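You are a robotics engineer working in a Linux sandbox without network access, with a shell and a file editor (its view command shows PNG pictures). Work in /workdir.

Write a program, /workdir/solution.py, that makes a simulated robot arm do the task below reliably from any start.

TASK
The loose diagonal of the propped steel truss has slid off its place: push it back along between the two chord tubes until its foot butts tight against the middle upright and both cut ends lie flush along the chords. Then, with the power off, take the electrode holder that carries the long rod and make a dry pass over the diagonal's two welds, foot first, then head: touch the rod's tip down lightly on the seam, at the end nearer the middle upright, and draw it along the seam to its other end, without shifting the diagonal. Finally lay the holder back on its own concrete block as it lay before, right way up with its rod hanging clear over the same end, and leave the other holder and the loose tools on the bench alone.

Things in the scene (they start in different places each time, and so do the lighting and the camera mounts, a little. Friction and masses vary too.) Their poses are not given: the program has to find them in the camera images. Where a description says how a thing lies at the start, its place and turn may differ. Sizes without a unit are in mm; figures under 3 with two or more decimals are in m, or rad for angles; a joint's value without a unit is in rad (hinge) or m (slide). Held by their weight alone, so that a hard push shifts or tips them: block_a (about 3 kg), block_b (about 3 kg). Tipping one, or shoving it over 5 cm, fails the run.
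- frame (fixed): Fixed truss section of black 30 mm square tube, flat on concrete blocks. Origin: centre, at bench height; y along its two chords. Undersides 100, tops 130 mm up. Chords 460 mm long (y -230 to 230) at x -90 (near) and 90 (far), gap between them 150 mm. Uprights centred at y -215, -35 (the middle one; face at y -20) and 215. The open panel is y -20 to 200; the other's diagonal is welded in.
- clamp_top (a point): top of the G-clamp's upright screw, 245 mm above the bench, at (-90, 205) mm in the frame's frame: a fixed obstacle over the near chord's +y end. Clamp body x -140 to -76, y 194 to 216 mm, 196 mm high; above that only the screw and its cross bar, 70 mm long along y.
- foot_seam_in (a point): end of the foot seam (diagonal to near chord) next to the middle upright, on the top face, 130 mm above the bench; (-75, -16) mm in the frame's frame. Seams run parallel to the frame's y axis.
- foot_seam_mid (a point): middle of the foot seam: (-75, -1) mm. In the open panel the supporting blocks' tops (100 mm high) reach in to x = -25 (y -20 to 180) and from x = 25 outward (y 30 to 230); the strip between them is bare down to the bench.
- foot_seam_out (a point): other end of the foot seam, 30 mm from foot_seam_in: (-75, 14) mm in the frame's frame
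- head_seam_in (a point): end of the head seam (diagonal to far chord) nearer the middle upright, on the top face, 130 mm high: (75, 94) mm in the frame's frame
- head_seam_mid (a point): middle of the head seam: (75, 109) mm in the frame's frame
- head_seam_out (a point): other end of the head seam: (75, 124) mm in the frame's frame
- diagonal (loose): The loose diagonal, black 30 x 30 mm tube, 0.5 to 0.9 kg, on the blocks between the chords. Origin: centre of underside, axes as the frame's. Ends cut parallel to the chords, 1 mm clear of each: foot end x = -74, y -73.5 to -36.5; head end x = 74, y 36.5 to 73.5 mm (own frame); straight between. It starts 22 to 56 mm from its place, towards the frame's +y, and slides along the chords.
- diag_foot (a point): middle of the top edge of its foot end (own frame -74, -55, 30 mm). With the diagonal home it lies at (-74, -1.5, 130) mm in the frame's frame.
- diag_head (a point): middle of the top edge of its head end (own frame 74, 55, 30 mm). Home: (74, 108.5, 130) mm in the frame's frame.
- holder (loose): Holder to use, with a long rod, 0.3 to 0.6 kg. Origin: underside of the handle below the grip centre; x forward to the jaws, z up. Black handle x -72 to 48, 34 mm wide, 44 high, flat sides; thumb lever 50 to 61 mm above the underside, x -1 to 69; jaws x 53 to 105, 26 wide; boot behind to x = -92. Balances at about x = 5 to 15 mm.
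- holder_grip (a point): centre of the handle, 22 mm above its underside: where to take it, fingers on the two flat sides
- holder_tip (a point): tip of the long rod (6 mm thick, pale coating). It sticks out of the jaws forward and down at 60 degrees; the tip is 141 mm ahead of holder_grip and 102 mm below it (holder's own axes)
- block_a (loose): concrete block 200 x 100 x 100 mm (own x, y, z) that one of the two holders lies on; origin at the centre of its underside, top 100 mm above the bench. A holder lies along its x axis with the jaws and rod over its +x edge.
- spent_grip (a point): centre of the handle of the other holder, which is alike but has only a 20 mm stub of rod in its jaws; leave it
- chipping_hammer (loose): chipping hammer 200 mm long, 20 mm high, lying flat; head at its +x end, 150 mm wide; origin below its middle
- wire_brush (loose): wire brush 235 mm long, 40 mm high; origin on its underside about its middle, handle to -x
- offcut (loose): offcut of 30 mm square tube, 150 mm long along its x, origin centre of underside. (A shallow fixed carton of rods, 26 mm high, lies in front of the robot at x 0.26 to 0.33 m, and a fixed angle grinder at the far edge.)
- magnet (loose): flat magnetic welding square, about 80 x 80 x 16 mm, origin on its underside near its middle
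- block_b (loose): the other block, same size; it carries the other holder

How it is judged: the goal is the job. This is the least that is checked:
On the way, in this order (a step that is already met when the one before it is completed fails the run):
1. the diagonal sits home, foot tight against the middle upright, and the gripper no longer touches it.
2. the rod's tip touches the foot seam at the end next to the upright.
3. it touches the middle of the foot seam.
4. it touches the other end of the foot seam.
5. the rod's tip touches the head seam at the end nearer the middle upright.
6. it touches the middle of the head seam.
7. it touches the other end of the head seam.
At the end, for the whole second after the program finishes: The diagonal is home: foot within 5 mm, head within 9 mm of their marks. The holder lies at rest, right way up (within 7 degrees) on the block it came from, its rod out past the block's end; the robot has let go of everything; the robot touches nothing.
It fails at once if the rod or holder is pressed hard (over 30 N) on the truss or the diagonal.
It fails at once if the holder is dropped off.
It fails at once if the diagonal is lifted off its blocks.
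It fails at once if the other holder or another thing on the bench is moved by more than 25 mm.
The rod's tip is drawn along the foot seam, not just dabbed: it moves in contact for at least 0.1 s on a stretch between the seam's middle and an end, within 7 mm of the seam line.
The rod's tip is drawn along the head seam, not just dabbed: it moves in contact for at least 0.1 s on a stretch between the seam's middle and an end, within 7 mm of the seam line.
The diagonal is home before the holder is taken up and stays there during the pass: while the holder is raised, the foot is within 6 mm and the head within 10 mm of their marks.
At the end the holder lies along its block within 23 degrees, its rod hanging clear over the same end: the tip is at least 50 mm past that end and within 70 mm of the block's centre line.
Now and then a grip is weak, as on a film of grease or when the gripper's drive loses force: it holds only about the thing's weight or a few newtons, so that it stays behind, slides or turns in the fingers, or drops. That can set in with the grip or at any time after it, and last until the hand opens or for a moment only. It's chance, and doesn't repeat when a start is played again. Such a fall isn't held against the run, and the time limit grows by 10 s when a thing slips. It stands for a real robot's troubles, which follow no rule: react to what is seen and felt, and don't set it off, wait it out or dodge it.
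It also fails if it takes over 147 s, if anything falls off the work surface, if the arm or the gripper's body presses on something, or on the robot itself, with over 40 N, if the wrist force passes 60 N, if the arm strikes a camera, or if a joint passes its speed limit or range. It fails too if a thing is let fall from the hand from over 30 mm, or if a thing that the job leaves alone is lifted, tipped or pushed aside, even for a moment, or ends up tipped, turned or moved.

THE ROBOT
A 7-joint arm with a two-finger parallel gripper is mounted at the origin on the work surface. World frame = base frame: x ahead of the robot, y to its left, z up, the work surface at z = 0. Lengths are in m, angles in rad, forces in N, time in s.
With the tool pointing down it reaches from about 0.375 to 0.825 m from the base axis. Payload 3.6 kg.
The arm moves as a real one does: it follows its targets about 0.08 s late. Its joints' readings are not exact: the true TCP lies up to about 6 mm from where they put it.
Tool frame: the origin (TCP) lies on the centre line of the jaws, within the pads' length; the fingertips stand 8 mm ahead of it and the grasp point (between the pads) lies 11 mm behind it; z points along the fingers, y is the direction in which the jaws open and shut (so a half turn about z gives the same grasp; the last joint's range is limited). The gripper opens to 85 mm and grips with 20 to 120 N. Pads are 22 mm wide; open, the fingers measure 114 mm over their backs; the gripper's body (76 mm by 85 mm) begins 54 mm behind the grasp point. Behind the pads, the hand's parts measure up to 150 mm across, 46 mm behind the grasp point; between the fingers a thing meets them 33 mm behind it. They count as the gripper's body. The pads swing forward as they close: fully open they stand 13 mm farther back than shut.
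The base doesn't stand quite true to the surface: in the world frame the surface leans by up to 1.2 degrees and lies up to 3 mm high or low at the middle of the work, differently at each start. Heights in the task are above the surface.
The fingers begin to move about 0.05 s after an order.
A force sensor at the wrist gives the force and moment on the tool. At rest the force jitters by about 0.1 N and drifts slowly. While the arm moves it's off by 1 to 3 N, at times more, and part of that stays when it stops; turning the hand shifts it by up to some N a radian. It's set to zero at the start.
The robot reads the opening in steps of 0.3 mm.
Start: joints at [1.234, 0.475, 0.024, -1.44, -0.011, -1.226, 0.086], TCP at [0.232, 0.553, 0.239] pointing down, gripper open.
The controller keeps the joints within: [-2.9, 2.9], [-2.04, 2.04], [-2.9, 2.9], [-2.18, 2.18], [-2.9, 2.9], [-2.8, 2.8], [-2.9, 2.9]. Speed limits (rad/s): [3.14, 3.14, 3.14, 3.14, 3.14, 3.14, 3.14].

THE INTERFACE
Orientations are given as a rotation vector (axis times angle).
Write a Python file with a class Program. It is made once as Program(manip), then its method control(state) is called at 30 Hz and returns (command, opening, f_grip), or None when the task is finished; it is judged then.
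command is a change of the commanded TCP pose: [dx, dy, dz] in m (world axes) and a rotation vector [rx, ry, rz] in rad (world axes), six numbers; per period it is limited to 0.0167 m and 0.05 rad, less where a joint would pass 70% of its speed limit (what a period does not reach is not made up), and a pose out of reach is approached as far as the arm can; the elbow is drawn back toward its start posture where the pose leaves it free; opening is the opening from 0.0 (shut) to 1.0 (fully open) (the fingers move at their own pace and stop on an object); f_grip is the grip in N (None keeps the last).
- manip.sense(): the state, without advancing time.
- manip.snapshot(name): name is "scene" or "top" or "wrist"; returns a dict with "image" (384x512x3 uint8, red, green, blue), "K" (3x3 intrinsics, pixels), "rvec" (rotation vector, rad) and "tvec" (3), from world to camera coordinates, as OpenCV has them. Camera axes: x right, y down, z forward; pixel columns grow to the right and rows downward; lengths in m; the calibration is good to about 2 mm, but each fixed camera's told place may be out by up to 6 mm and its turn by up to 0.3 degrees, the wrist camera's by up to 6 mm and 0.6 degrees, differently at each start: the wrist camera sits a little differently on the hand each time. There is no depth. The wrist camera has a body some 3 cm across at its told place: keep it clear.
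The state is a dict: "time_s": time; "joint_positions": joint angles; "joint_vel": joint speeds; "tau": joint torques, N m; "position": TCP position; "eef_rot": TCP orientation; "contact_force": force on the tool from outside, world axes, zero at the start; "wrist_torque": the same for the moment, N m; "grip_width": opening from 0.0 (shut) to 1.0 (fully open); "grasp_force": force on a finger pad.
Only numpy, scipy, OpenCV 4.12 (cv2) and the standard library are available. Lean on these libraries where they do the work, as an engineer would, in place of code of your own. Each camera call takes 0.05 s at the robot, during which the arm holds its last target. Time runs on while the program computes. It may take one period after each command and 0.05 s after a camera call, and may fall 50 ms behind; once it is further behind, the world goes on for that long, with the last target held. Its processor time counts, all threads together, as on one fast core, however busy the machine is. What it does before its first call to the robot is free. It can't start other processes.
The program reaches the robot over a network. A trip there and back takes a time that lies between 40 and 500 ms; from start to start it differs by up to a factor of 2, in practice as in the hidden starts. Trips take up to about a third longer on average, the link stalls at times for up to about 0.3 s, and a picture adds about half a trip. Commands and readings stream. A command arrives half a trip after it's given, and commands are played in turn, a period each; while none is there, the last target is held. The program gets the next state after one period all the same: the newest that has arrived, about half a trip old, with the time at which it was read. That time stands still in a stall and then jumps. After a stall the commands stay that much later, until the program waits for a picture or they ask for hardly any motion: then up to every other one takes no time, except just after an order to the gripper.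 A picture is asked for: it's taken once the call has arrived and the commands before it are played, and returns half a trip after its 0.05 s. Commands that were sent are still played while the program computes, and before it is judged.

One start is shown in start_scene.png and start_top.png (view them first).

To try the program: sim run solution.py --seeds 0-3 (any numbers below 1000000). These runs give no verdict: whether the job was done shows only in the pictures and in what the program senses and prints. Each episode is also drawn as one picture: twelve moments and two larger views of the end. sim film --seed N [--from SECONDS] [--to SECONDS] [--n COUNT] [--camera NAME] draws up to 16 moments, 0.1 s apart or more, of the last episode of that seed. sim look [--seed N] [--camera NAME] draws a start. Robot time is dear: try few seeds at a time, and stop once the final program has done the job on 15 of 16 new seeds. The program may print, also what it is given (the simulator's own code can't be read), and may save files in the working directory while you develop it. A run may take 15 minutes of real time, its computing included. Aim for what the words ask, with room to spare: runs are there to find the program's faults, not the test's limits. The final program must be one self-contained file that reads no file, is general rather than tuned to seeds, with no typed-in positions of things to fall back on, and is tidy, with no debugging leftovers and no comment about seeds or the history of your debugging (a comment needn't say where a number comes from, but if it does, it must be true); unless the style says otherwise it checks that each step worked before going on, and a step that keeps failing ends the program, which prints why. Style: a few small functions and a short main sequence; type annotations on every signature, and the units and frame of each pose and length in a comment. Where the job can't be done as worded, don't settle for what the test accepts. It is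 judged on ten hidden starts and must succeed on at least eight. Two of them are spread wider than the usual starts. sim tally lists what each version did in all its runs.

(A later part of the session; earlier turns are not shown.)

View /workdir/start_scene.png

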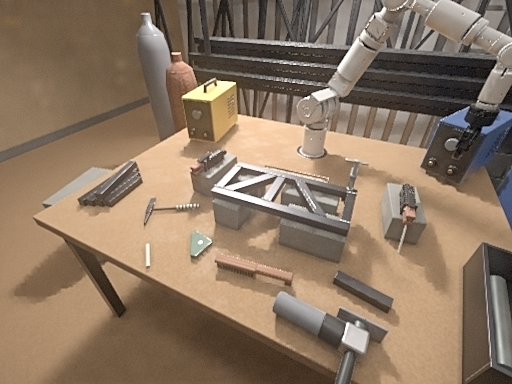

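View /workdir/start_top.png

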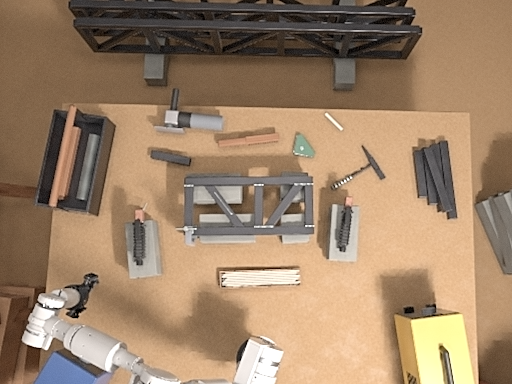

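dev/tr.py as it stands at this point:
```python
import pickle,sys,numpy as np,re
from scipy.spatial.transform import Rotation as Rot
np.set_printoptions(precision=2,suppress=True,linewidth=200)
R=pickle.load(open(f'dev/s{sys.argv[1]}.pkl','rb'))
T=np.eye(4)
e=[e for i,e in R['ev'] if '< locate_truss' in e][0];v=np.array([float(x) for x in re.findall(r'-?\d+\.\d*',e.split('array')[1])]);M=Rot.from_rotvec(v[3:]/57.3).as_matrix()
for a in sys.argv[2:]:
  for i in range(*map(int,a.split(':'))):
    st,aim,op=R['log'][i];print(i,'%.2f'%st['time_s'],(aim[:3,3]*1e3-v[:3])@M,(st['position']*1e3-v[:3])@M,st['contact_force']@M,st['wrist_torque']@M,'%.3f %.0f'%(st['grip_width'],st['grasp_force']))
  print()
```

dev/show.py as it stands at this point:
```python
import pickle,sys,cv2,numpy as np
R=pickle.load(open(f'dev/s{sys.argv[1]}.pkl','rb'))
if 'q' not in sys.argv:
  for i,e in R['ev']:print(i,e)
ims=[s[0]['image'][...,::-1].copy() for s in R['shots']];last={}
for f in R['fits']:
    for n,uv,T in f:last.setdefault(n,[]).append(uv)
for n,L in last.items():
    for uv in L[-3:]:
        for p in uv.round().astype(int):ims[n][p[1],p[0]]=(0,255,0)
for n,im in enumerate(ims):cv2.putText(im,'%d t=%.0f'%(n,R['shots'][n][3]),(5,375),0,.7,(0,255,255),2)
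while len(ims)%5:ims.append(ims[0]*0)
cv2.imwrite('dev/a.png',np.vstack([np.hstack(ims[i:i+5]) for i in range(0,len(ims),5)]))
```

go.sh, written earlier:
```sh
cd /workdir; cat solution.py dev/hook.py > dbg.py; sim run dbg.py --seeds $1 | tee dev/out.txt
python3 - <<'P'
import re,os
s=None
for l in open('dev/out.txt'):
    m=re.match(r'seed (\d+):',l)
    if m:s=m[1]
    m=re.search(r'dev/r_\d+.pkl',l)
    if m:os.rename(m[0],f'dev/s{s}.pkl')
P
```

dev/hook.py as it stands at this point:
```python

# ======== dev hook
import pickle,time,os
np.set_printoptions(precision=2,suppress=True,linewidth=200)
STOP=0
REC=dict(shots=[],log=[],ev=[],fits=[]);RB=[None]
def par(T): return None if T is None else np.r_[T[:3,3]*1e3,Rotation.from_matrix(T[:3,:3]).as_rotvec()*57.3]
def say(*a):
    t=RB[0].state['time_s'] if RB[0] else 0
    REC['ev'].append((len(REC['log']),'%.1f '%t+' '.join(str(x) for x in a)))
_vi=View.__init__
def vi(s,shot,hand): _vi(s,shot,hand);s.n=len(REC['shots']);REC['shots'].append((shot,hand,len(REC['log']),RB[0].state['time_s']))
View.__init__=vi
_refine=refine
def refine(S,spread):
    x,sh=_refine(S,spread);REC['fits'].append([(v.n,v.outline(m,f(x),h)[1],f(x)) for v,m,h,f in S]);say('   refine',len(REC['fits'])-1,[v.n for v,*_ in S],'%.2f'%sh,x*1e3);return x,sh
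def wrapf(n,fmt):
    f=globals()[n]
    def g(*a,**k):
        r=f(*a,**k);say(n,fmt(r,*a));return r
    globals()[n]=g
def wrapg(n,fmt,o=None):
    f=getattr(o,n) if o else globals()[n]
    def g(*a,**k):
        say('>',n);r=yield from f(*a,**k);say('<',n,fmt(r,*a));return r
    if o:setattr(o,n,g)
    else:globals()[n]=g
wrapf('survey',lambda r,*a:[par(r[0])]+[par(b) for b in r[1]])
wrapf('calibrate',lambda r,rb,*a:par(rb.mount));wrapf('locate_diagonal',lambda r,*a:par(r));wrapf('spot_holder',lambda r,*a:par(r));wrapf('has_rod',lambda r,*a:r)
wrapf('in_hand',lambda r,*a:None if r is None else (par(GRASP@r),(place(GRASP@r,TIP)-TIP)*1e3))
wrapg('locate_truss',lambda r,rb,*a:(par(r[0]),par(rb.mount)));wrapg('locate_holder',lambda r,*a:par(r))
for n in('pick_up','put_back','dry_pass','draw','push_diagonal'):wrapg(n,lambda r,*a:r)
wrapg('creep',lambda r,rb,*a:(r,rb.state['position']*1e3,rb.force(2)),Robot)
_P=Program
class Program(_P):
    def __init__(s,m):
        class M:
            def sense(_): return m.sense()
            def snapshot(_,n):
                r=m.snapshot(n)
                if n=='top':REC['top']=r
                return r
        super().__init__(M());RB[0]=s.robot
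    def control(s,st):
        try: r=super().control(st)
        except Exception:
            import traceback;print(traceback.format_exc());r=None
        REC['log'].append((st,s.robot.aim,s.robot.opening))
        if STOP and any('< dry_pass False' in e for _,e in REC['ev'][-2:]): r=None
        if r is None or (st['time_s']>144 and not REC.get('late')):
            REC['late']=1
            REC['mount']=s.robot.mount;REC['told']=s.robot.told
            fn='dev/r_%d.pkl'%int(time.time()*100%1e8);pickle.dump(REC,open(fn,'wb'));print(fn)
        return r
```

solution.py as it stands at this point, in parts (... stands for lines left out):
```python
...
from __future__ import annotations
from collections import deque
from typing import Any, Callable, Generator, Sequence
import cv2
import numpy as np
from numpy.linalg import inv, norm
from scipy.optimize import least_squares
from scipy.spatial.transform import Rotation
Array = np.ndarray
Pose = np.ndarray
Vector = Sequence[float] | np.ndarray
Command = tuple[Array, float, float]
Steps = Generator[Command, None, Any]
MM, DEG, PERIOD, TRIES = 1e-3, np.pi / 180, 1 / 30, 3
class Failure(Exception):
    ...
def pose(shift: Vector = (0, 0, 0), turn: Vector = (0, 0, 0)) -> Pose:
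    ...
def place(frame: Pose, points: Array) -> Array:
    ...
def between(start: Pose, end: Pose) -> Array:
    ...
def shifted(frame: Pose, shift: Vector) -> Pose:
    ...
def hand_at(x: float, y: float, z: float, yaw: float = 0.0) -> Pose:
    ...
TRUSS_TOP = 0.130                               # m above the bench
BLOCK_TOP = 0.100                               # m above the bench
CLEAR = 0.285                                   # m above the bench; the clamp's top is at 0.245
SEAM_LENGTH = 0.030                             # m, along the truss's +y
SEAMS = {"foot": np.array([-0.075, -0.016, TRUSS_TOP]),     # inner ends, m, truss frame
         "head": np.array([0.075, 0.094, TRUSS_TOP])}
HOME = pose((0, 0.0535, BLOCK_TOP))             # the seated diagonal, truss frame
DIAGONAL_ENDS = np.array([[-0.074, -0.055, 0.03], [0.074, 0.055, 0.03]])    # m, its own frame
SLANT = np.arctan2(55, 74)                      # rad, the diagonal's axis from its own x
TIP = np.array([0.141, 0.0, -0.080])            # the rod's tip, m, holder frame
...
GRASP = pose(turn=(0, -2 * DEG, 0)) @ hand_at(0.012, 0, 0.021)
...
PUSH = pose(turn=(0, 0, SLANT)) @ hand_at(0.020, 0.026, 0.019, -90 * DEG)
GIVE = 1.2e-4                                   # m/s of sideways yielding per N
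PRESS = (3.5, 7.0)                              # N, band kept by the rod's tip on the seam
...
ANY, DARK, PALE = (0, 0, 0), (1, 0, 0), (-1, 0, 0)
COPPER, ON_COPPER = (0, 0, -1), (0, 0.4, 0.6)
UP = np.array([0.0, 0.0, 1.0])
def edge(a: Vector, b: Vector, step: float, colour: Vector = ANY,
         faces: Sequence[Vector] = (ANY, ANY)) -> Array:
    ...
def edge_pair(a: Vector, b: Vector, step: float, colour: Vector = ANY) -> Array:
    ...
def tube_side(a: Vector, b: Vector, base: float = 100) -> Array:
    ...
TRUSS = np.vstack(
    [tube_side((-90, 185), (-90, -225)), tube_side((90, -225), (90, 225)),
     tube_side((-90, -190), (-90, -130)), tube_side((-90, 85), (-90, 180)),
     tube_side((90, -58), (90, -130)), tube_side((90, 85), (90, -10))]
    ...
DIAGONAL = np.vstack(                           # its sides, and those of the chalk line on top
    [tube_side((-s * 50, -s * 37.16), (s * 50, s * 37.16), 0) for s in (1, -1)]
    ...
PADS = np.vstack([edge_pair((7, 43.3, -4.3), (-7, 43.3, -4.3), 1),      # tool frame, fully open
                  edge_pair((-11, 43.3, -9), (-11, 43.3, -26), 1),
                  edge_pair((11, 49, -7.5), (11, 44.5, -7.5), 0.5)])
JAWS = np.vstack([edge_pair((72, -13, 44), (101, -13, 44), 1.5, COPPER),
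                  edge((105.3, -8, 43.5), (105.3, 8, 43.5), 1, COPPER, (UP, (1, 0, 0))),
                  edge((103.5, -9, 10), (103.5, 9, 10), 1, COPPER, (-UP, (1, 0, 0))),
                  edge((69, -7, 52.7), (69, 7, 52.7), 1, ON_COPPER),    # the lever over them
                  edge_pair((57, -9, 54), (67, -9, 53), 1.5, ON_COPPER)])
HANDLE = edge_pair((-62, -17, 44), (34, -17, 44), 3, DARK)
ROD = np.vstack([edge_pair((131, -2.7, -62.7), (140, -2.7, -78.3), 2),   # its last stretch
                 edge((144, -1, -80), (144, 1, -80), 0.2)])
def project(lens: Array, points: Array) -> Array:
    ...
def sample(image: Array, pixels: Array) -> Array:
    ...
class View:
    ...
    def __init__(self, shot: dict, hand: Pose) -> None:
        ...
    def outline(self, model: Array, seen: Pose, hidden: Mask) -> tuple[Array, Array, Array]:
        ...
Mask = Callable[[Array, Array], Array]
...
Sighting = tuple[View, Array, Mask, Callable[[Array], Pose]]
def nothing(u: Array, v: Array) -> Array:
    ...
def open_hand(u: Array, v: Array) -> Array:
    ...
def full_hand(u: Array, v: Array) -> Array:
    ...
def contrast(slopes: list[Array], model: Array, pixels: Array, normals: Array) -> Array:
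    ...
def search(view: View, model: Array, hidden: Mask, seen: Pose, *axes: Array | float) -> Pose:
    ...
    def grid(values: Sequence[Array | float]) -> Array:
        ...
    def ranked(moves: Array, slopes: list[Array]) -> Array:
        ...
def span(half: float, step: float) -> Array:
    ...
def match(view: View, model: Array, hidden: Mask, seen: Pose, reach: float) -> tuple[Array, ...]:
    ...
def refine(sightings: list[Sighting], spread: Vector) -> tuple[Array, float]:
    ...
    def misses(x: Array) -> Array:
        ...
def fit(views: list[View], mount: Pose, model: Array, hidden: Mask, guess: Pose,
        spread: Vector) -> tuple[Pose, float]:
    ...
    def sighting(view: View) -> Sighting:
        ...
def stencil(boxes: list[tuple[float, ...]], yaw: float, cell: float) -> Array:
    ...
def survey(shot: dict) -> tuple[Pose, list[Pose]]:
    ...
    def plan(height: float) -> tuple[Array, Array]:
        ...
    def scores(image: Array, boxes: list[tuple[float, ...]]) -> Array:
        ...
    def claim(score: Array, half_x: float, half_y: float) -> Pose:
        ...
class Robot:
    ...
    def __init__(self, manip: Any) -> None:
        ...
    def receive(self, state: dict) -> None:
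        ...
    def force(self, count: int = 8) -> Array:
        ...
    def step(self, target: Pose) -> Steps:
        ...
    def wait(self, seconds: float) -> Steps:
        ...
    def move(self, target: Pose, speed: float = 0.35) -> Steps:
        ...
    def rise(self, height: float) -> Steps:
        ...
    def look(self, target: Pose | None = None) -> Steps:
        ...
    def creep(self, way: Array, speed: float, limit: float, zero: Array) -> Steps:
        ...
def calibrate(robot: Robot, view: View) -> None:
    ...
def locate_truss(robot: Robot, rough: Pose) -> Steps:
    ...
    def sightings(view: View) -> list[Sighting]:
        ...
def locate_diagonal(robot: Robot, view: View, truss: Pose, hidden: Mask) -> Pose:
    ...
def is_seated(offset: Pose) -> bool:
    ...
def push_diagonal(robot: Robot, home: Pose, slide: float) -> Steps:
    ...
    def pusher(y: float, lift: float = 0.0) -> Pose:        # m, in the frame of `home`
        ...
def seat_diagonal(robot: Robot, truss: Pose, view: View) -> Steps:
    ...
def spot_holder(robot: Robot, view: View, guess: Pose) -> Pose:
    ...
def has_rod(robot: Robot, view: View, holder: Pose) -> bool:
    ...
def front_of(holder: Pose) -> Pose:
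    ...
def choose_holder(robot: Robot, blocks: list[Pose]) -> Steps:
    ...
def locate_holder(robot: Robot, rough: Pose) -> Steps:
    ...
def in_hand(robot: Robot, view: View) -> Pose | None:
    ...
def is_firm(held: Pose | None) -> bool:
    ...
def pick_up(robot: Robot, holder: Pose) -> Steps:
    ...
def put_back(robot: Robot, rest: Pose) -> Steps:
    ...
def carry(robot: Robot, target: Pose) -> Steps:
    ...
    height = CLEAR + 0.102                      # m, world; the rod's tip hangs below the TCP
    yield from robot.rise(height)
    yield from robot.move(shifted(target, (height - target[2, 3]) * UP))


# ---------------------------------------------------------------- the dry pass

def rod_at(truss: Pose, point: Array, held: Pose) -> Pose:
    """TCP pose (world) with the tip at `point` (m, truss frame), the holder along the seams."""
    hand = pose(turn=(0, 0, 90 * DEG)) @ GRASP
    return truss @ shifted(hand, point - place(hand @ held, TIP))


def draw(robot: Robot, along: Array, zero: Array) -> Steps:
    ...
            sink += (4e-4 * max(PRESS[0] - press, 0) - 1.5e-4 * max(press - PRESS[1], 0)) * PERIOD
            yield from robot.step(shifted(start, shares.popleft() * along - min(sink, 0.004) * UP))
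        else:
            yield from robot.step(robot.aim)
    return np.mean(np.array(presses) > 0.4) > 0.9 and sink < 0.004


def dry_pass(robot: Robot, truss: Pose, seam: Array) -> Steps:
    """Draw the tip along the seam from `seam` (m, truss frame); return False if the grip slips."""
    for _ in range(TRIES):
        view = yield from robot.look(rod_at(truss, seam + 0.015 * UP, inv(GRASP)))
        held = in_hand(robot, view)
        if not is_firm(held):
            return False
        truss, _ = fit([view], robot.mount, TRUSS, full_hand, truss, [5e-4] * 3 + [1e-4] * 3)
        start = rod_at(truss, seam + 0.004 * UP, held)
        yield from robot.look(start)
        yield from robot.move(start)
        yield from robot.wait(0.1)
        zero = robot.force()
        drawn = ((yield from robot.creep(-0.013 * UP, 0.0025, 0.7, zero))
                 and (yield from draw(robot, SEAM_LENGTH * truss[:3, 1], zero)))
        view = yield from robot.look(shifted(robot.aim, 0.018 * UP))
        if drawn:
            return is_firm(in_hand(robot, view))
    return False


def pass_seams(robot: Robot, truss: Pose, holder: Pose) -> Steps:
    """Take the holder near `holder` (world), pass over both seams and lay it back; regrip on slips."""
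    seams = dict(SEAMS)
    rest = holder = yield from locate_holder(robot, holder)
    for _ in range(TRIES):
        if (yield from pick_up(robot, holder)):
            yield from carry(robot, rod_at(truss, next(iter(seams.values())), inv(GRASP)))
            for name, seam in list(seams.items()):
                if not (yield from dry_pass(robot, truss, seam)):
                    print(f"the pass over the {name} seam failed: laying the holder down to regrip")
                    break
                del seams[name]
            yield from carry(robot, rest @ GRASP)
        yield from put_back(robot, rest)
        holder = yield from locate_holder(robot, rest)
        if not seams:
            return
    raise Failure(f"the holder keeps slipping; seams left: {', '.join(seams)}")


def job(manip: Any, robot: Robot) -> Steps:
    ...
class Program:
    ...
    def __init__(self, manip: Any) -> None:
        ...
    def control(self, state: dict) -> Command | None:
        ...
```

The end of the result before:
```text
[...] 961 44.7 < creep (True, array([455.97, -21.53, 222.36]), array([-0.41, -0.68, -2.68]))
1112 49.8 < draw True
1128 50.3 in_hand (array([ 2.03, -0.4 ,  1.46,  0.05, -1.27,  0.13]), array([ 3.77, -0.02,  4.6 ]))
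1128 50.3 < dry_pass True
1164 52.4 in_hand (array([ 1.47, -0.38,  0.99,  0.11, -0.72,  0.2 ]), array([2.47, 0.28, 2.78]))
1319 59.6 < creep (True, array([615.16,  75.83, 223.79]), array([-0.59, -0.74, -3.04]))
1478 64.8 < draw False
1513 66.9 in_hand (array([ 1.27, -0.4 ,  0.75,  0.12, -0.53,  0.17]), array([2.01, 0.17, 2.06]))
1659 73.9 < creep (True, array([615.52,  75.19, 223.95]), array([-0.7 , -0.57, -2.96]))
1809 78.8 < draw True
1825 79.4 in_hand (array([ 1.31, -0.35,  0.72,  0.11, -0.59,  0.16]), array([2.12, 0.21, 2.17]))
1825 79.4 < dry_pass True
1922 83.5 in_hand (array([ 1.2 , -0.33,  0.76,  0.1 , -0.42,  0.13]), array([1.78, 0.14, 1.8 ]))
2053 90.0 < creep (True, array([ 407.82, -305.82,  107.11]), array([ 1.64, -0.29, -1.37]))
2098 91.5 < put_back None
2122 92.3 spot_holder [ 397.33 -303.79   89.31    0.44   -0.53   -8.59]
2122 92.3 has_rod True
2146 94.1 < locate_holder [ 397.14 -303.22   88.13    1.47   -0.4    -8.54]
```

```bash
cd /workdir; python3 dev/tr.py 4 900:1090:6 | cut -c1-130; python3 dev/tr.py 5 1290:1480:6 | cut -c1-130; python3 dev/tr.py 3 290:450:10 940:1120:8| cut -c1-130; python3 dev/show.py 4 q
```

View /workdir/pics/film_9_5.png

```text
900 39.91 [ -73.52 -147.54  229.82] [ -73.79 -145.23  231.19] [ 0.1  -0.23 -3.66] [-0.02  0.01  0.  ] 0.383 119
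906 40.12 [ -73.52 -147.54  229.32] [ -73.79 -145.25  230.75] [-0.09 -0.26 -3.91] [-0.02 -0.01 -0.  ] 0.383 119
912 40.31 [ -73.52 -147.54  228.98] [ -73.79 -145.23  230.37] [-0.05 -0.07 -3.66] [-0.04 -0.01  0.  ] 0.383 119
918 40.49 [ -73.51 -147.54  228.57] [ -73.77 -145.22  230.  ] [ 0.37 -0.59 -3.94] [-0.03 -0.   -0.  ] 0.383 119
924 40.72 [ -73.51 -147.54  228.07] [ -73.78 -145.24  229.57] [ 0.36 -0.36 -3.9 ] [-0.02 -0.01  0.01] 0.383 119
930 40.90 [ -73.5  -147.54  227.57] [ -73.77 -145.21  229.24] [ 0.39 -0.27 -3.67] [-0.04 -0.01 -0.01] 0.383 119
936 41.12 [ -73.5  -147.54  227.07] [ -73.76 -145.23  228.86] [-0.02 -0.54 -3.55] [-0.    0.03  0.01] 0.383 119
942 41.30 [ -73.5  -147.54  226.79] [ -73.73 -145.18  228.05] [ 0.17 -0.01 -3.18] [ 0.01 -0.02  0.  ] 0.383 119
948 41.52 [ -73.49 -147.54  226.57] [ -73.76 -145.21  227.17] [ 0.14 -0.49 -3.53] [ 0.   -0.01  0.01] 0.383 119
954 41.69 [ -73.49 -147.25  226.33] [ -73.75 -145.26  226.67] [ 0.16 -0.4  -3.42] [ 0.01 -0.02 -0.01] 0.383 119
960 41.92 [ -73.49 -145.52  226.1 ] [ -73.75 -145.24  226.24] [ 0.11 -0.34 -3.5 ] [-0.02 -0.03 -0.01] 0.383 119
966 42.12 [ -73.48 -143.79  225.87] [ -73.76 -145.21  226.02] [ 0.05 -0.66 -3.2 ] [-0.03 -0.01 -0.01] 0.383 119
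972 42.32 [ -73.48 -142.06  225.64] [ -73.67 -144.74  225.77] [ 0.21 -0.31 -3.29] [ 0.02 -0.01  0.  ] 0.383 119
978 42.49 [ -73.48 -140.62  225.46] [ -73.63 -144.04  225.64] [ 0.31 -0.24 -3.52] [-0.   -0.01 -0.01] 0.383 119
984 42.62 [ -73.47 -139.17  225.27] [ -73.6  -143.08  225.47] [ 0.34 -0.5  -3.08] [-0.02 -0.02 -0.  ] 0.383 119
990 42.85 [ -73.47 -137.73  225.09] [ -73.65 -140.84  225.21] [ 0.69 -0.44 -3.31] [ 0.01 -0.03  0.  ] 0.383 119
996 43.12 [ -73.47 -136.    224.86] [ -73.74 -137.82  224.96] [ 0.29 -0.   -3.49] [ 0.04 -0.02 -0.01] 0.383 119
1002 43.30 [ -73.46 -134.27  224.62] [ -73.75 -136.4   224.8 ] [ 0.05 -0.54 -3.54] [ 0.02 -0.01  0.01] 0.383 119
1008 43.52 [ -73.46 -132.54  224.37] [ -73.75 -134.81  224.61] [-0.07 -0.41 -3.52] [-0.01 -0.    0.01] 0.383 119
1014 43.67 [ -73.46 -131.09  224.18] [ -73.75 -133.41  224.41] [-0.07 -0.32 -3.21] [-0.  0. -0.] 0.383 119
1020 43.91 [ -73.45 -129.36  223.93] [ -73.72 -131.38  224.14] [ 0.63 -0.6  -3.88] [-0.01 -0.    0.  ] 0.383 119
1026 44.12 [ -73.45 -127.63  223.69] [ -73.73 -129.62  223.88] [ 0.61 -0.31 -3.27] [ 0.   -0.    0.01] 0.383 119
1032 44.31 [ -73.45 -125.9   223.44] [ -73.7  -127.92  223.67] [-0.03 -0.44 -3.84] [-0.02 -0.01  0.01] 0.383 119
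1038 44.52 [ -73.44 -124.17  223.2 ] [ -73.65 -126.13  223.46] [ 0.09 -0.52 -3.51] [-0.01 -0.01 -0.  ] 0.379 119
1044 44.72 [ -73.44 -122.44  222.98] [ -73.66 -124.35  223.21] [-0.01 -0.16 -3.46] [ 0.03  0.01 -0.01] 0.379 119
1050 44.89 [ -73.44 -120.71  222.98] [ -73.83 -122.89  222.86] [ 0.19 -0.06 -3.51] [-0.   -0.02  0.01] 0.379 119
1056 45.10 [ -73.44 -118.98  222.98] [ -73.82 -121.14  222.62] [ 0.05 -0.14 -3.29] [-0.   -0.01  0.01] 0.379 119
1062 45.32 [ -73.44 -117.53  222.98] [ -73.97 -119.26  222.4 ] [ 0.18 -0.67 -3.31] [-0.01 -0.01 -0.01] 0.379 119
1068 45.52 [ -73.44 -117.53  222.98] [ -74.11 -117.59  222.25] [ 0.29 -0.27 -3.52] [-0.   -0.02 -0.02] 0.379 119
1074 45.70 [ -73.44 -117.53  222.98] [ -74.29 -116.03  222.11] [ 0.26 -0.65 -3.69] [ 0.01 -0.03 -0.  ] 0.379 119
1080 45.91 [ -73.44 -117.53  222.98] [ -74.41 -115.07  222.04] [ 0.39 -0.4  -3.33] [0.01 0.   0.  ] 0.379 119
1086 46.11 [ -73.45 -117.54  223.42] [ -74.42 -115.05  222.  ] [ 0.22 -0.35 -3.38] [ 0.   -0.02 -0.  ] 0.379 119

1290 58.64 [ 75.55 -37.82 224.23] [ 75.55 -37.99 225.71] [-0.46 -0.8  -3.8 ] [-0.08  0.03  0.02] 0.383 119
1296 58.81 [ 75.55 -37.83 223.82] [ 75.54 -37.99 225.18] [-0.5  -0.28 -3.78] [-0.08  0.04 -0.  ] 0.383 119
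1302 59.03 [ 75.55 -37.84 223.32] [ 75.53 -38.   224.76] [-0.56 -0.76 -3.85] [-0.1   0.04  0.  ] 0.383 119
1308 59.22 [ 75.55 -37.85 222.98] [ 75.55 -38.03 224.42] [-0.31 -0.6  -3.6 ] [-0.08  0.03  0.01] 0.383 119
1314 59.39 [ 75.55 -37.86 222.49] [ 75.54 -38.   223.92] [-0.37 -0.77 -3.83] [-0.08  0.03 -0.  ] 0.383 119
1320 59.62 [ 75.55 -37.87 222.08] [ 75.63 -38.04 223.54] [-0.71 -0.85 -2.47] [-0.    0.06  0.02] 0.383 119
1326 59.78 [ 75.55 -37.87 221.98] [ 75.69 -38.07 223.26] [-0.78 -1.13 -1.46] [0.12 0.07 0.03] 0.383 119
1332 60.03 [ 75.55 -37.87 221.94] [ 75.58 -38.08 222.92] [-1.17 -1.44  0.48] [0.24 0.22 0.11] 0.383 120
1338 60.15 [ 75.55 -37.58 221.94] [ 75.6  -38.16 222.68] [-1.53 -1.92  1.7 ] [0.35 0.34 0.14] 0.383 120
1344 60.39 [ 75.55 -35.85 221.94] [ 75.61 -38.24 222.32] [-2.23 -2.26  3.82] [0.46 0.46 0.21] 0.383 120
1350 60.61 [ 75.55 -34.12 221.96] [ 76.76 -37.64 222.2 ] [-1.06 -0.92  3.74] [0.79 0.16 0.06] 0.383 120
1356 60.83 [ 75.55 -33.26 221.97] [ 77.31 -37.15 222.01] [ 0.33 -0.12  2.78] [ 1.09 -0.25 -0.15] 0.383 120
1362 61.02 [ 75.55 -31.53 221.97] [ 76.67 -38.1  221.38] [-0.12 -2.15  1.42] [ 0.28 -0.4  -0.27] 0.383 120
1368 61.19 [ 75.55 -29.8  221.97] [ 76.09 -38.68 221.42] [ 0.53 -1.98  3.15] [ 0.48 -0.28 -0.16] 0.383 120
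1374 61.30 [ 75.55 -28.64 221.97] [ 75.93 -39.03 221.41] [ 0.38 -2.27  3.68] [ 0.44 -0.25 -0.14] 0.383 120
1380 61.62 [ 75.55 -26.91 222.01] [ 75.15 -37.28 221.45] [ 0.26 -6.19  1.78] [-0.11 -0.09 -0.01] 0.383 120
1386 61.83 [ 75.55 -25.18 221.76] [ 73.23 -25.47 219.8 ] [-0.45  3.07 -3.24] [ 0.29 -0.11 -0.02] 0.383 121
1392 61.92 [ 75.55 -24.32 221.62] [ 73.65 -25.68 220.18] [-0.27 -1.23 -3.64] [-0.13  0.03  0.  ] 0.383 121
1398 62.24 [ 75.55 -22.6  221.35] [ 73.85 -25.74 221.26] [-0.61 -0.38 -4.23] [-0.06  0.05  0.02] 0.383 121
1404 62.43 [ 75.55 -20.87 221.07] [ 74.02 -25.81 221.49] [-2.35 -0.29 -3.88] [-0.09  0.53  0.23] 0.383 121
1410 62.58 [ 75.55 -19.43 220.86] [ 74.3  -25.71 221.56] [-4.38 -0.84 -3.22] [-0.17  1.08  0.51] 0.383 121
1416 62.82 [ 75.55 -17.7  220.73] [ 75.62 -25.24 222.38] [-4.76 -2.88  1.41] [-0.05  1.2   0.55] 0.383 122
1422 62.92 [ 75.55 -16.55 220.73] [ 76.56 -24.12 222.81] [-1.97 -2.99  2.33] [0.05 0.46 0.22] 0.383 122
1428 63.20 [ 75.55 -14.82 220.75] [ 77.64 -22.54 222.09] [-0.94 -1.92  4.58] [0.73 0.11 0.06] 0.383 122
1434 63.41 [ 75.55 -13.09 220.82] [ 78.01 -21.72 221.72] [-1.2  -2.12  6.64] [0.93 0.23 0.09] 0.383 122
1440 63.64 [ 75.55 -11.35 220.92] [ 78.26 -20.72 221.86] [-1.1  -3.45  6.89] [0.62 0.11 0.05] 0.383 123
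1446 63.77 [ 75.55  -9.91 221.01] [ 78.41 -19.92 221.92] [-0.57 -3.26  6.75] [0.6  0.09 0.02] 0.383 123
1452 64.00 [ 75.55  -8.18 221.12] [ 78.67 -17.78 221.92] [-0.47 -3.15  6.48] [0.6  0.08 0.03] 0.383 123
1458 64.19 [ 75.55  -7.89 221.2 ] [ 78.85 -15.95 221.92] [-0.81 -3.31  6.05] [0.58 0.09 0.03] 0.383 123
1464 64.43 [ 75.55  -7.89 221.28] [ 78.88 -14.27 221.87] [-0.52 -2.34  5.52] [0.68 0.06 0.01] 0.383 123
1470 64.62 [ 75.55  -7.88 221.35] [ 78.85 -13.25 221.94] [-0.58 -2.98  5.93] [0.56 0.05 0.02] 0.383 123
1476 64.79 [ 75.55  -7.88 221.42] [ 78.88 -11.95 222.01] [-0.74 -2.83  5.48] [0.5  0.03 0.01] 0.383 122

290 13.78 [  0.56  95.72 118.43] [  0.19 104.9  118.63] [-0.73  0.19 -1.13] [0.32 0.05 0.  ] 0.299 1
300 14.12 [  0.53  91.06 118.66] [  0.13 100.46 118.84] [-0.94  0.88 -1.79] [0.3  0.1  0.01] 0.299 1
310 14.42 [  0.51  87.91 118.78] [  0.03  96.26 119.09] [-0.73  0.62 -1.5 ] [0.29 0.09 0.02] 0.299 1
320 14.74 [  0.5   86.75 118.71] [ -0.03  92.22 119.29] [-1.06  1.04 -1.78] [0.32 0.1  0.02] 0.299 1
330 14.93 [  0.49  86.16 118.69] [ -0.07  90.36 119.38] [-0.8   0.53 -1.44] [0.31 0.11 0.01] 0.299 1
340 15.40 [  0.47  85.11 118.66] [ -0.05  89.25 119.36] [-0.94  1.15 -0.45] [0.41 0.11 0.02] 0.299 1
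350 15.78 [  0.43  83.95 118.69] [ -0.    88.73 119.34] [-1.81  1.88  1.18] [0.49 0.29 0.01] 0.299 2
360 16.07 [  0.38  82.9  118.74] [  0.08  87.71 119.29] [-2.27  2.11  1.28] [0.56 0.31 0.06] 0.299 2
370 16.44 [  0.3   81.73 118.83] [  0.1   86.3  119.29] [-2.12  2.22  1.91] [0.56 0.31 0.06] 0.299 2
380 16.73 [  0.23  80.56 118.92] [  0.08  85.57 119.3 ] [-1.97  2.72  1.4 ] [0.72 0.26 0.07] 0.299 2
390 17.11 [  0.18  79.4  118.98] [  0.05  85.3  119.33] [-1.26  5.35  1.09] [1.13 0.19 0.07] 0.299 3
400 17.45 [  0.14  78.23 119.03] [ -0.02  85.08 119.34] [-1.38  7.24  0.86] [1.48 0.21 0.03] 0.299 4
410 17.75 [  0.11  77.3  119.07] [ -0.1   84.86 119.35] [-1.44  8.85  1.06] [ 1.78  0.24 -0.01] 0.299 4
420 18.12 [  0.05  76.13 119.13] [ -0.24  84.55 119.36] [-2.24 10.71  1.52] [ 2.1   0.33 -0.04] 0.299 5
430 18.43 [ -0.01  74.96 119.21] [ -0.33  84.35 119.37] [-2.43 12.59  1.94] [ 2.42  0.39 -0.09] 0.299 6
440 18.77 [ -0.05  77.96 119.25] [ -0.46  84.14 119.41] [-2.16 14.8   1.65] [ 2.87  0.4  -0.14] 0.299 7

940 39.86 [ -74.64 -149.43  227.77] [ -74.99 -149.27  229.01] [-0.26  0.06 -4.57] [-0.02  0.01  0.  ] 0.383 119
948 40.12 [ -74.65 -149.44  227.1 ] [ -74.93 -149.3   228.44] [-0.46 -0.12 -4.52] [-0.02  0.01 -0.  ] 0.383 119
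956 40.38 [ -74.66 -149.45  226.44] [ -74.84 -149.35  227.89] [-0.37  0.24 -4.76] [-0.02  0.01 -0.01] 0.383 119
964 40.65 [ -74.67 -149.47  225.77] [ -74.7  -149.43  227.36] [-0.47  0.07 -4.03] [0.01 0.03 0.  ] 0.383 119
972 40.88 [ -74.67 -149.47  225.54] [ -74.54 -149.56  226.97] [-0.73 -0.2  -2.86] [0.1  0.05 0.03] 0.383 119
980 41.17 [ -74.67 -149.47  225.48] [ -74.35 -149.72  226.48] [-0.22 -0.77 -0.99] [ 0.26  0.01 -0.  ] 0.383 120
988 41.45 [ -74.67 -147.74  225.48] [ -74.72 -150.09  225.82] [ 0.37 -0.64  1.34] [ 0.66 -0.16 -0.08] 0.383 120
996 41.73 [ -74.67 -145.43  225.48] [ -74.89 -150.22  225.57] [ 0.97 -0.87  3.01] [ 0.85 -0.32 -0.16] 0.383 120
1004 42.01 [ -74.67 -143.12  225.55] [ -75.61 -150.19  225.27] [ 0.11 -3.07  7.02] [ 0.59 -0.11 -0.05] 0.383 121
1012 42.23 [ -74.67 -141.1   225.73] [ -75.98 -148.38  224.87] [-0.02 -3.98  8.18] [ 0.71 -0.02 -0.  ] 0.383 121
1020 42.53 [ -74.67 -138.79  226.01] [ -76.67 -146.56  224.36] [ 0.39 -3.94 11.03] [ 1.02 -0.11 -0.05] 0.383 121
1028 42.77 [ -74.66 -136.48  226.37] [ -77.13 -145.52  224.22] [ 0.61 -3.93 11.56] [ 1.1  -0.1  -0.05] 0.383 121
1036 43.07 [ -74.66 -134.17  226.74] [ -77.38 -143.47  224.48] [-0.36 -4.79 10.69] [ 0.84 -0.03 -0.01] 0.383 121
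1044 43.34 [ -74.65 -131.86  227.07] [ -77.43 -141.21  224.75] [-0.29 -5.23 10.53] [ 0.6   0.02 -0.  ] 0.383 121
1052 43.55 [ -74.65 -129.84  227.32] [ -77.48 -138.95  224.77] [-0.09 -3.61  8.68] [ 0.75 -0.03 -0.02] 0.383 121
1060 43.86 [ -74.64 -127.53  227.56] [ -77.51 -136.39  225.08] [-0.55 -4.31  7.89] [0.49 0.   0.01] 0.383 121
1068 44.10 [ -74.64 -125.22  227.75] [ -77.52 -134.04  225.13] [-0.22 -3.38  6.75] [0.59 0.   0.  ] 0.383 121
1076 44.38 [ -74.64 -122.91  227.91] [ -77.49 -131.97  225.3 ] [ 0.16 -3.37  6.1 ] [0.49 0.02 0.02] 0.383 121
1084 44.66 [ -74.64 -120.6   228.05] [ -77.39 -129.17  225.37] [ 0.06 -3.51  5.59] [ 0.46 -0.   -0.01] 0.383 121
1092 44.94 [ -74.63 -119.44  228.15] [ -77.1  -124.63  225.54] [-0.64 -2.9   2.51] [0.31 0.05 0.03] 0.383 121
1100 45.16 [ -74.64 -119.44  228.07] [ -74.95 -117.87  226.13] [ 0.59  1.37 -4.86] [ 0.15 -0.02  0.02] 0.383 120
1108 45.46 [ -74.64 -119.45  227.7 ] [ -74.23 -117.81  227.41] [ 0.12  0.57 -4.5 ] [ 0.01  0.   -0.01] 0.383 120
1116 45.73 [ -74.55 -119.39  233.74] [ -74.66 -119.36  227.58] [-0.28 -0.17 -4.82] [-0.03  0.03 -0.01] 0.383 120
```

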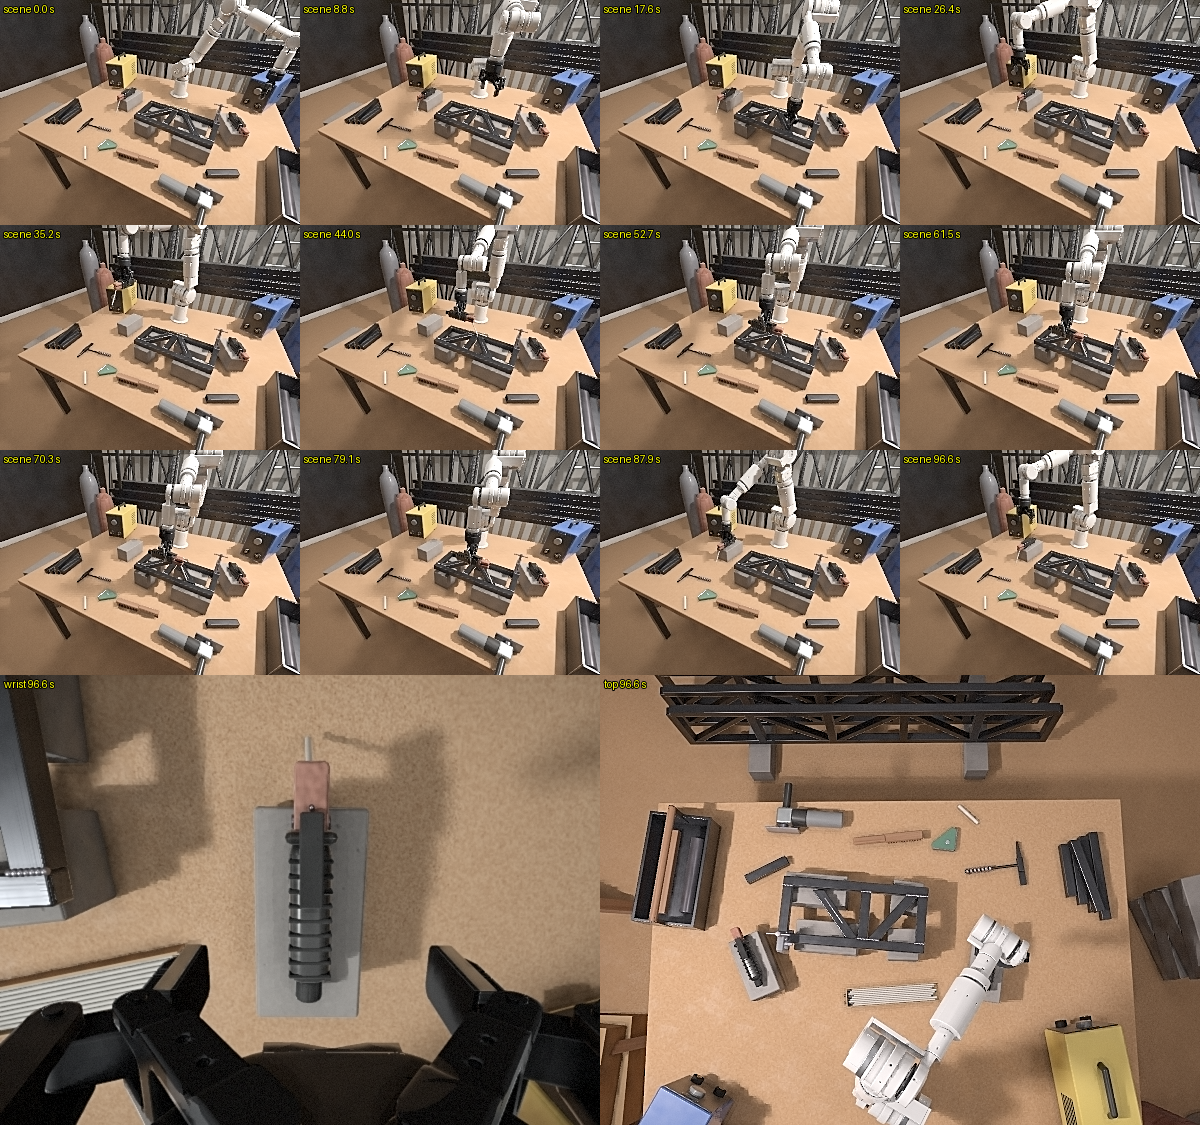

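```bash
cd /workdir; python3 - <<'E'
s=open('solution.py').read()
def rep(a,b,new):
    global s
    i=s.index(a);j=s.index(b,i);s=s[:i]+new+s[j:]
rep("SEAMS = ","HOME = ",'''# Each seam's inner end (m) and the holder's heading there (rad), both in the truss frame. The
# headings make the tip trail, so that it does not dig in, and keep the handle off the clamp.
SEAMS = {"foot": (np.array([-0.075, -0.016, TRUSS_TOP]), -112 * DEG),
         "head": (np.array([0.075, 0.094, TRUSS_TOP]), -52 * DEG)}
''')
rep("def rod_at(","def draw(",'''def rod_at(truss: Pose, seam: str, lift: float, held: Pose = inv(GRASP)) -> Pose:
    """TCP pose (world) with the tip `lift` m over the seam's inner end; `held` in the tool frame."""
    start, heading = SEAMS[seam]
    hand = pose(turn=(0, 0, heading)) @ GRASP
    return truss @ shifted(hand, start + lift * UP - place(hand @ held, TIP))


''')
s=s.replace("seam: Array) -> Steps:\n    \"\"\"Draw the tip along the seam from `seam` (m, truss frame);","seam: str) -> Steps:\n    \"\"\"Draw the tip along a seam of `truss` (world);")
s=s.replace("rod_at(truss, seam + 0.015 * UP, inv(GRASP))","rod_at(truss, seam, 0.015)").replace("rod_at(truss, seam + 0.004 * UP, held)","rod_at(truss, seam, 0.003, held)")
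s=s.replace("seams = dict(SEAMS)","seams = list(SEAMS)").replace("rod_at(truss, next(iter(seams.values())), inv(GRASP))","rod_at(truss, seams[0], 0)")
s=s.replace("for name, seam in list(seams.items()):","for seam in list(seams):").replace("{name} seam","{seam} seam").replace("del seams[name]","seams.remove(seam)")
open('solution.py','w').write(s)
s=open('dev/hook.py').read()
s=s.replace("_P=Program","""_ra=rod_at
def rod_at(truss,seam,lift,held=inv(GRASP)):
    REC['cur']=(truss,seam,held);return _ra(truss,seam,lift,held)
_dr=draw
def draw(*a,**k):
    i=len(REC['log']);r=yield from _dr(*a,**k);REC.setdefault('draws',[]).append((i,len(REC['log']),REC['cur'],SEAMS[REC['cur'][1]][0],a[-1]));return r
_P=Program""")
open('dev/hook.py','w').write(s)
E
cat > dev/dr.py <<'E'
import sys,pickle;sys.path.insert(0,'.')
from solution import *
np.set_printoptions(precision=1,suppress=True,linewidth=250,sign=' ')
for s in sys.argv[1:]:
  R=pickle.load(open(f'dev/s{s}.pkl','rb'))
  for i,j,(T,seam,held),p0,zero in R.get('draws',[]):
    L=[l[0] for l in R['log'][i-10:j+8]]
    P=np.array([place(inv(T)@pose(st['position'],st['eef_rot'])@held,TIP)-p0 for st in L])*1e3;F=np.array([st['contact_force']-zero for st in L])@T[:3,:3]
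    print(s,seam,'min/max N %.1f %.1f'%(F[12:,2].min(),F[:,2].max()))
    for n,a in(('x',P[:,0]),('y',P[:,1]),('z',P[:,2]),('N',F[:,2]),('Fy',F[:,1])):print('  %2s'%n,' '.join('%5.1f'%v for v in a[::8]))
E
bash dev/go.sh 3-6 | grep -v -E "drawn|dev/r"; python3 dev/dr.py 3 4 5 6
```

```text
seed 3: ran (74.53 s, 1.51 s of it while the program computed)
  peaks (forces smoothed over 0.04 s; joint_speed as a share of its limit): {'wrist_N': 25.39, 'joint_speed': 0.59}
  printed:
    done
seed 4: ran (73.38 s, 1.52 s of it while the program computed)
  peaks (forces smoothed over 0.04 s; joint_speed as a share of its limit): {'wrist_N': 17.59, 'joint_speed': 0.39}
  printed:
    done
seed 5: ran (112.51 s, 2.27 s of it while the program computed)
  peaks (forces smoothed over 0.04 s; joint_speed as a share of its limit): {'wrist_N': 28.58, 'joint_speed': 0.63}
  printed:
    done
seed 6: ran (73.78 s, 1.57 s of it while the program computed)
  peaks (forces smoothed over 0.04 s; joint_speed as a share of its limit): {'wrist_N': 18.97, 'joint_speed': 0.55}
  printed:
    done
4 run
3 foot min/max N -1.1 9.0
   x   0.8   0.4   0.5   0.5   0.5   0.5   0.5   0.5  -0.7  -1.2  -1.9  -0.5   0.4   0.8   0.5  -0.1   0.0   0.1   0.0  -0.2   0.0
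   y  -0.2  -0.3  -0.2   0.1   0.4   0.5   0.5   0.9   4.1   7.4  10.6  13.8  15.5  16.2  19.7  21.8  22.7  26.8  27.1  30.9  30.7
   z  -2.4  -3.2  -3.7  -4.2  -4.6  -4.9  -4.8  -5.3  -5.3  -5.0  -5.0  -5.2  -5.1  -4.9  -5.6  -4.9  -4.9  -5.1  -4.9  -5.0  -4.9
   N   0.6   0.5   2.1   4.1   6.0   6.9   6.7   8.9   6.7   5.0   7.2   7.9   7.8   6.1   6.0   7.4   4.9   5.5  -1.1   6.3   5.7
  Fy  -0.2   0.3   0.4   0.1   0.3   0.1   0.1  -0.1  -1.5  -2.3  -0.8   0.6   0.5  -0.5   0.3  -0.3  -1.4  -0.4  -3.3   0.7   0.2
3 head min/max N 1.1 9.0
   x   0.1   0.0   0.0   0.1   0.0  -0.1   0.5   1.7   2.1   0.2  -0.2  -0.9  -1.2  -1.3  -0.5   0.2   1.8   1.4   0.3  -0.4  -0.4
   y   0.1   0.1   0.1   0.3   0.5   0.7   1.1   3.7   7.9   9.5  10.0  13.1  14.9  17.8  20.4  22.2  25.1  27.9  29.8  30.4  30.3
   z  -2.4  -3.0  -3.4  -3.9  -4.2  -4.5  -4.6  -4.2  -4.3  -4.8  -4.5  -4.8  -4.7  -5.2  -5.0  -4.7  -4.3  -4.4  -4.5  -4.8  -4.8
   N  -0.1   0.4   2.0   4.1   5.1   6.9   6.8   4.0   4.6   5.4   4.3   4.8   5.9   9.0   5.8   5.3   3.8   4.3   5.2   5.6   6.1
  Fy   0.3   0.1   0.8   0.3   0.5   0.7   0.1  -0.8  -0.0  -0.2  -1.1  -0.9  -0.9  -1.2  -0.6  -1.6  -1.2  -0.3  -0.2   0.2   0.6
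4 foot min/max N 1.1 7.2
   x   0.0   0.0   0.1   0.5   0.6   0.7   0.3  -1.3  -1.0  -1.0  -0.1   0.7   1.3   0.1  -0.5  -0.4   1.0  -0.0  -0.3  -0.3  -0.4
   y  -0.1  -0.1  -0.0  -0.1  -0.1  -1.4  -2.2  -1.0   7.0  11.1   9.4   9.1  14.2  18.2  19.8  20.5  21.9  26.8  28.9  29.9  30.2
   z  -4.2  -4.7  -5.1  -5.7  -6.0  -6.0  -5.9  -6.1  -5.8  -6.4  -6.5  -6.6  -6.8  -6.5  -6.4  -6.5  -6.7  -6.7  -6.4  -6.5  -6.5
   N  -0.1   0.4   2.0   4.1   5.4   5.2   5.7   4.8   4.6   5.1   6.1   5.9   2.5   4.6   5.2   5.4   3.2   2.6   4.9   5.6   5.5
  Fy  -0.1   0.1   0.6   0.8   1.6  -0.1  -0.0  -2.4   0.2   0.4  -0.5  -0.6   0.5  -0.2  -0.3  -1.2   0.3   0.1  -0.4  -0.5  -0.4
4 head min/max N 0.6 9.0
   x   0.3   0.4   0.5   0.5   0.6   0.8   0.9   1.1   1.0   0.0  -0.8  -1.2   3.1   0.7  -2.7   0.9   2.5   1.2  -0.9  -1.1  -1.4  -0.0
   y  -0.9  -0.8  -0.7  -0.6  -0.7  -0.8  -0.9  -0.8   5.0   9.2  13.1  14.9   8.9  11.9  22.5  21.7  20.1  21.4  26.6  30.4  33.2  31.1
   z  -3.1  -3.8  -4.2  -4.6  -5.0  -5.2  -5.3  -5.5  -5.3  -5.5  -5.5  -5.6  -5.2  -5.5  -5.9  -5.3  -5.4  -5.3  -5.7  -5.7  -5.5  -5.9
   N   0.3   0.3   1.9   3.8   5.5   6.0   5.0   6.5   4.7   5.5   5.2   7.7   4.8   5.7   9.0   4.5   5.1   5.0   7.3   6.9   5.5   5.0
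  Fy  -0.2  -0.2   0.4   0.7   1.0   1.1  -0.6  -0.9  -0.6  -0.6  -0.5   1.5  -1.0  -0.9   1.7  -1.2  -0.3  -0.9  -1.0  -1.1  -0.3  -0.1
5 foot min/max N 1.3 12.9
   x   0.4   0.3   0.3   0.2   0.5   0.7   0.6   0.5   0.6   0.6   0.3  -0.6  -0.7  -0.3  -0.1   0.4   0.4   0.3   0.2   0.2   0.2   0.2
   y   0.1   0.1   0.1  -0.3  -1.7  -1.4  -1.3  -0.8  -0.7  -0.8   6.8  11.8  13.9  15.9  16.9  20.0  22.2  23.5  26.3  27.9  30.1  30.2
   z  -2.1  -2.9  -3.4  -3.9  -4.2  -4.6  -4.9  -5.5  -5.6  -5.5  -5.4  -5.0  -4.7  -4.7  -4.7  -4.6  -4.6  -4.6  -4.6  -4.6  -4.6  -4.6
   N  -0.1   0.3   2.4   5.1   6.0   7.2   9.3  12.4  12.1  10.7   2.5   7.1   6.8   6.8   6.5   6.3   6.4   6.2   6.0   6.2   6.1   6.2
  Fy  -0.1   0.2   0.7   1.5  -0.4  -1.3  -0.6  -0.9  -2.2  -2.5  -3.8  -2.3  -1.6  -2.1  -2.1  -1.6  -1.3  -1.9  -1.5  -2.1  -1.7  -1.9
5 head min/max N -0.2 10.7
   x  -0.4  -0.4  -0.4  -0.4  -0.4  -0.4  -0.4  -0.4  -0.3   1.8   2.9  -0.2  -2.3  -2.4  -2.3  -1.9  -1.4  -1.4  -1.4  -1.4  -1.4  -1.4  -1.5
   y  -0.6  -0.6  -0.5  -0.5  -0.5  -0.5  -0.5  -0.1  -0.1   1.4   2.6   8.1  12.6  17.9  17.4  17.5  18.2  19.0  20.5  23.0  24.8  26.1  26.8
   z  -4.3  -4.7  -5.1  -5.6  -5.9  -6.1  -6.4  -6.7  -6.7  -6.2  -6.2  -8.0  -7.8  -7.1  -6.9  -7.2  -7.6  -8.0  -8.4  -8.7  -9.0  -9.1  -9.4
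   N  -0.2   0.5   2.2   4.2   6.7   7.9   9.9  10.4  10.3   7.1   6.3   2.8   0.5   0.3  -0.2   0.6   1.0   1.0   0.5   0.5   0.2   0.8   1.1
  Fy   0.3  -0.0   0.5   1.0   1.6   1.9   2.1  -0.2  -0.7  -1.6  -1.5  -1.6  -0.6  -0.0  -0.6  -0.5  -0.9  -1.9  -2.1  -2.2  -1.9  -2.3  -1.4
5 head min/max N -0.7 13.7
   x   0.3   0.3   0.2   0.2   0.1   0.1   0.1  -0.2  -0.2  -0.0   0.1   0.9   3.3   1.4  -2.5  -1.6  -1.1   1.2   1.9   3.0   2.1   1.5
   y  -0.8  -0.9  -0.8  -0.6  -0.4  -0.4  -0.4  -0.0   0.1   0.3   0.4   1.1   2.7  11.9  22.5  19.6  19.6  21.1  23.6  25.1  27.0  28.0
   z  -4.3  -4.9  -5.3  -5.9  -6.3  -6.4  -6.5  -7.2  -7.2  -7.1  -7.0  -6.7  -6.3  -6.2  -8.5  -6.5  -6.1  -5.3  -5.7  -5.7  -6.0  -6.1
   N   0.1   0.4   2.1   5.3   8.8   9.5   9.5  12.8  12.4  11.2  10.5  10.0   7.8   7.3   0.1   0.2   1.6   2.4   4.1   4.0   5.8   6.6
  Fy   0.1  -0.3   0.4   0.7   1.5   1.8   1.8   1.1  -0.2  -2.5  -3.2  -2.9  -1.9  -0.6  -0.6   0.4  -0.5  -0.3  -1.4  -1.4  -0.6  -0.8
5 head min/max N -0.4 13.0
   x   0.2   0.3   0.1   0.1   0.1   0.1  -0.1  -0.3  -0.1   0.0   1.5   3.6   1.0  -2.6  -1.7  -1.3  -0.3   1.7   2.3   2.7   1.1  -0.2
   y  -0.6  -0.6  -0.9  -0.9  -0.7  -0.5  -0.3  -0.0   0.1   0.3   1.5   2.8  11.4  21.6  19.4  19.3  20.4  22.0  23.5  24.9  27.7  30.0
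   z  -4.2  -5.0  -5.4  -5.7  -6.2  -6.6  -6.9  -7.5  -7.4  -7.2  -6.7  -6.3  -6.3  -8.5  -6.9  -6.4  -6.4  -5.7  -6.1  -6.1  -6.5  -6.7
   N  -0.2   0.5   1.8   3.4   6.2   8.6  10.6  12.6  11.1  10.0   9.3   6.4   7.6   0.2  -0.1   1.2   0.5   3.7   5.6   4.9   7.1   6.9
  Fy  -0.0  -0.1   0.5   0.4   1.2   1.4   1.0   0.1  -1.7  -3.3  -2.5  -0.8  -1.2  -0.1  -0.1  -0.8  -0.2  -1.0  -1.3  -0.7  -1.7  -1.6
6 foot min/max N -0.5 8.0
   x   0.2   0.2   0.2   0.2   0.2   0.2   0.1  -0.3  -0.6  -1.0  -0.4  -0.2  -0.0   0.4   0.3   0.1   0.4   0.4   0.1  -0.2   0.2   0.3
   y  -0.1  -0.1  -0.0   0.1   0.1   0.2   0.5   1.0   1.6   9.5  13.5  15.1  15.2  18.3  20.9  25.0  24.6  24.6  26.0  29.8  30.4  30.4
   z  -2.0  -2.7  -3.2  -3.6  -3.9  -4.0  -4.0  -3.9  -4.1  -4.8  -4.9  -4.3  -4.2  -4.3  -4.2  -4.4  -3.9  -4.2  -4.4  -4.4  -4.2  -4.2
   N   0.2   0.6   1.9   4.0   5.2   5.3   5.6   4.2   4.3   3.9   4.8   4.9   4.5   2.7   2.9   4.4   4.8   5.1   1.5   2.8   5.0   5.1
  Fy   0.0   0.2   0.7   1.6   2.4   2.2  -0.2  -1.1  -2.1  -1.4   0.7  -0.7  -0.8  -1.1   0.2   2.3  -0.0   0.6  -0.4   0.6   0.7   1.0
6 head min/max N 1.5 7.4
   x   0.1   0.1   0.2   0.2   0.3   0.3   0.4   0.8   1.7   0.7   0.4   0.3   0.2   0.2   0.1   0.1   0.1   0.1   0.1   0.1   0.1
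   y   0.1   0.1   0.1   0.2   0.2   0.3   0.6   1.1   3.7   7.5  10.8  12.9  15.0  17.1  19.6  22.0  24.4  26.7  29.0  30.5  30.5
   z  -3.0  -3.6  -4.1  -4.5  -4.8  -5.0  -5.2  -5.2  -4.8  -5.0  -5.1  -5.2  -5.3  -5.3  -5.3  -5.3  -5.3  -5.3  -5.3  -5.3  -5.3
   N   0.0   0.6   2.5   4.6   6.3   7.4   7.1   6.8   4.6   4.4   5.0   5.2   5.4   5.6   5.3   5.4   4.9   5.2   5.1   5.5   6.0
  Fy   0.2  -0.0   0.7   1.4   1.6   2.0  -0.3  -1.2  -1.0  -1.6  -1.5  -1.7  -1.7  -1.5  -1.7  -1.6  -1.6  -1.5  -1.6  -0.8  -0.4
```

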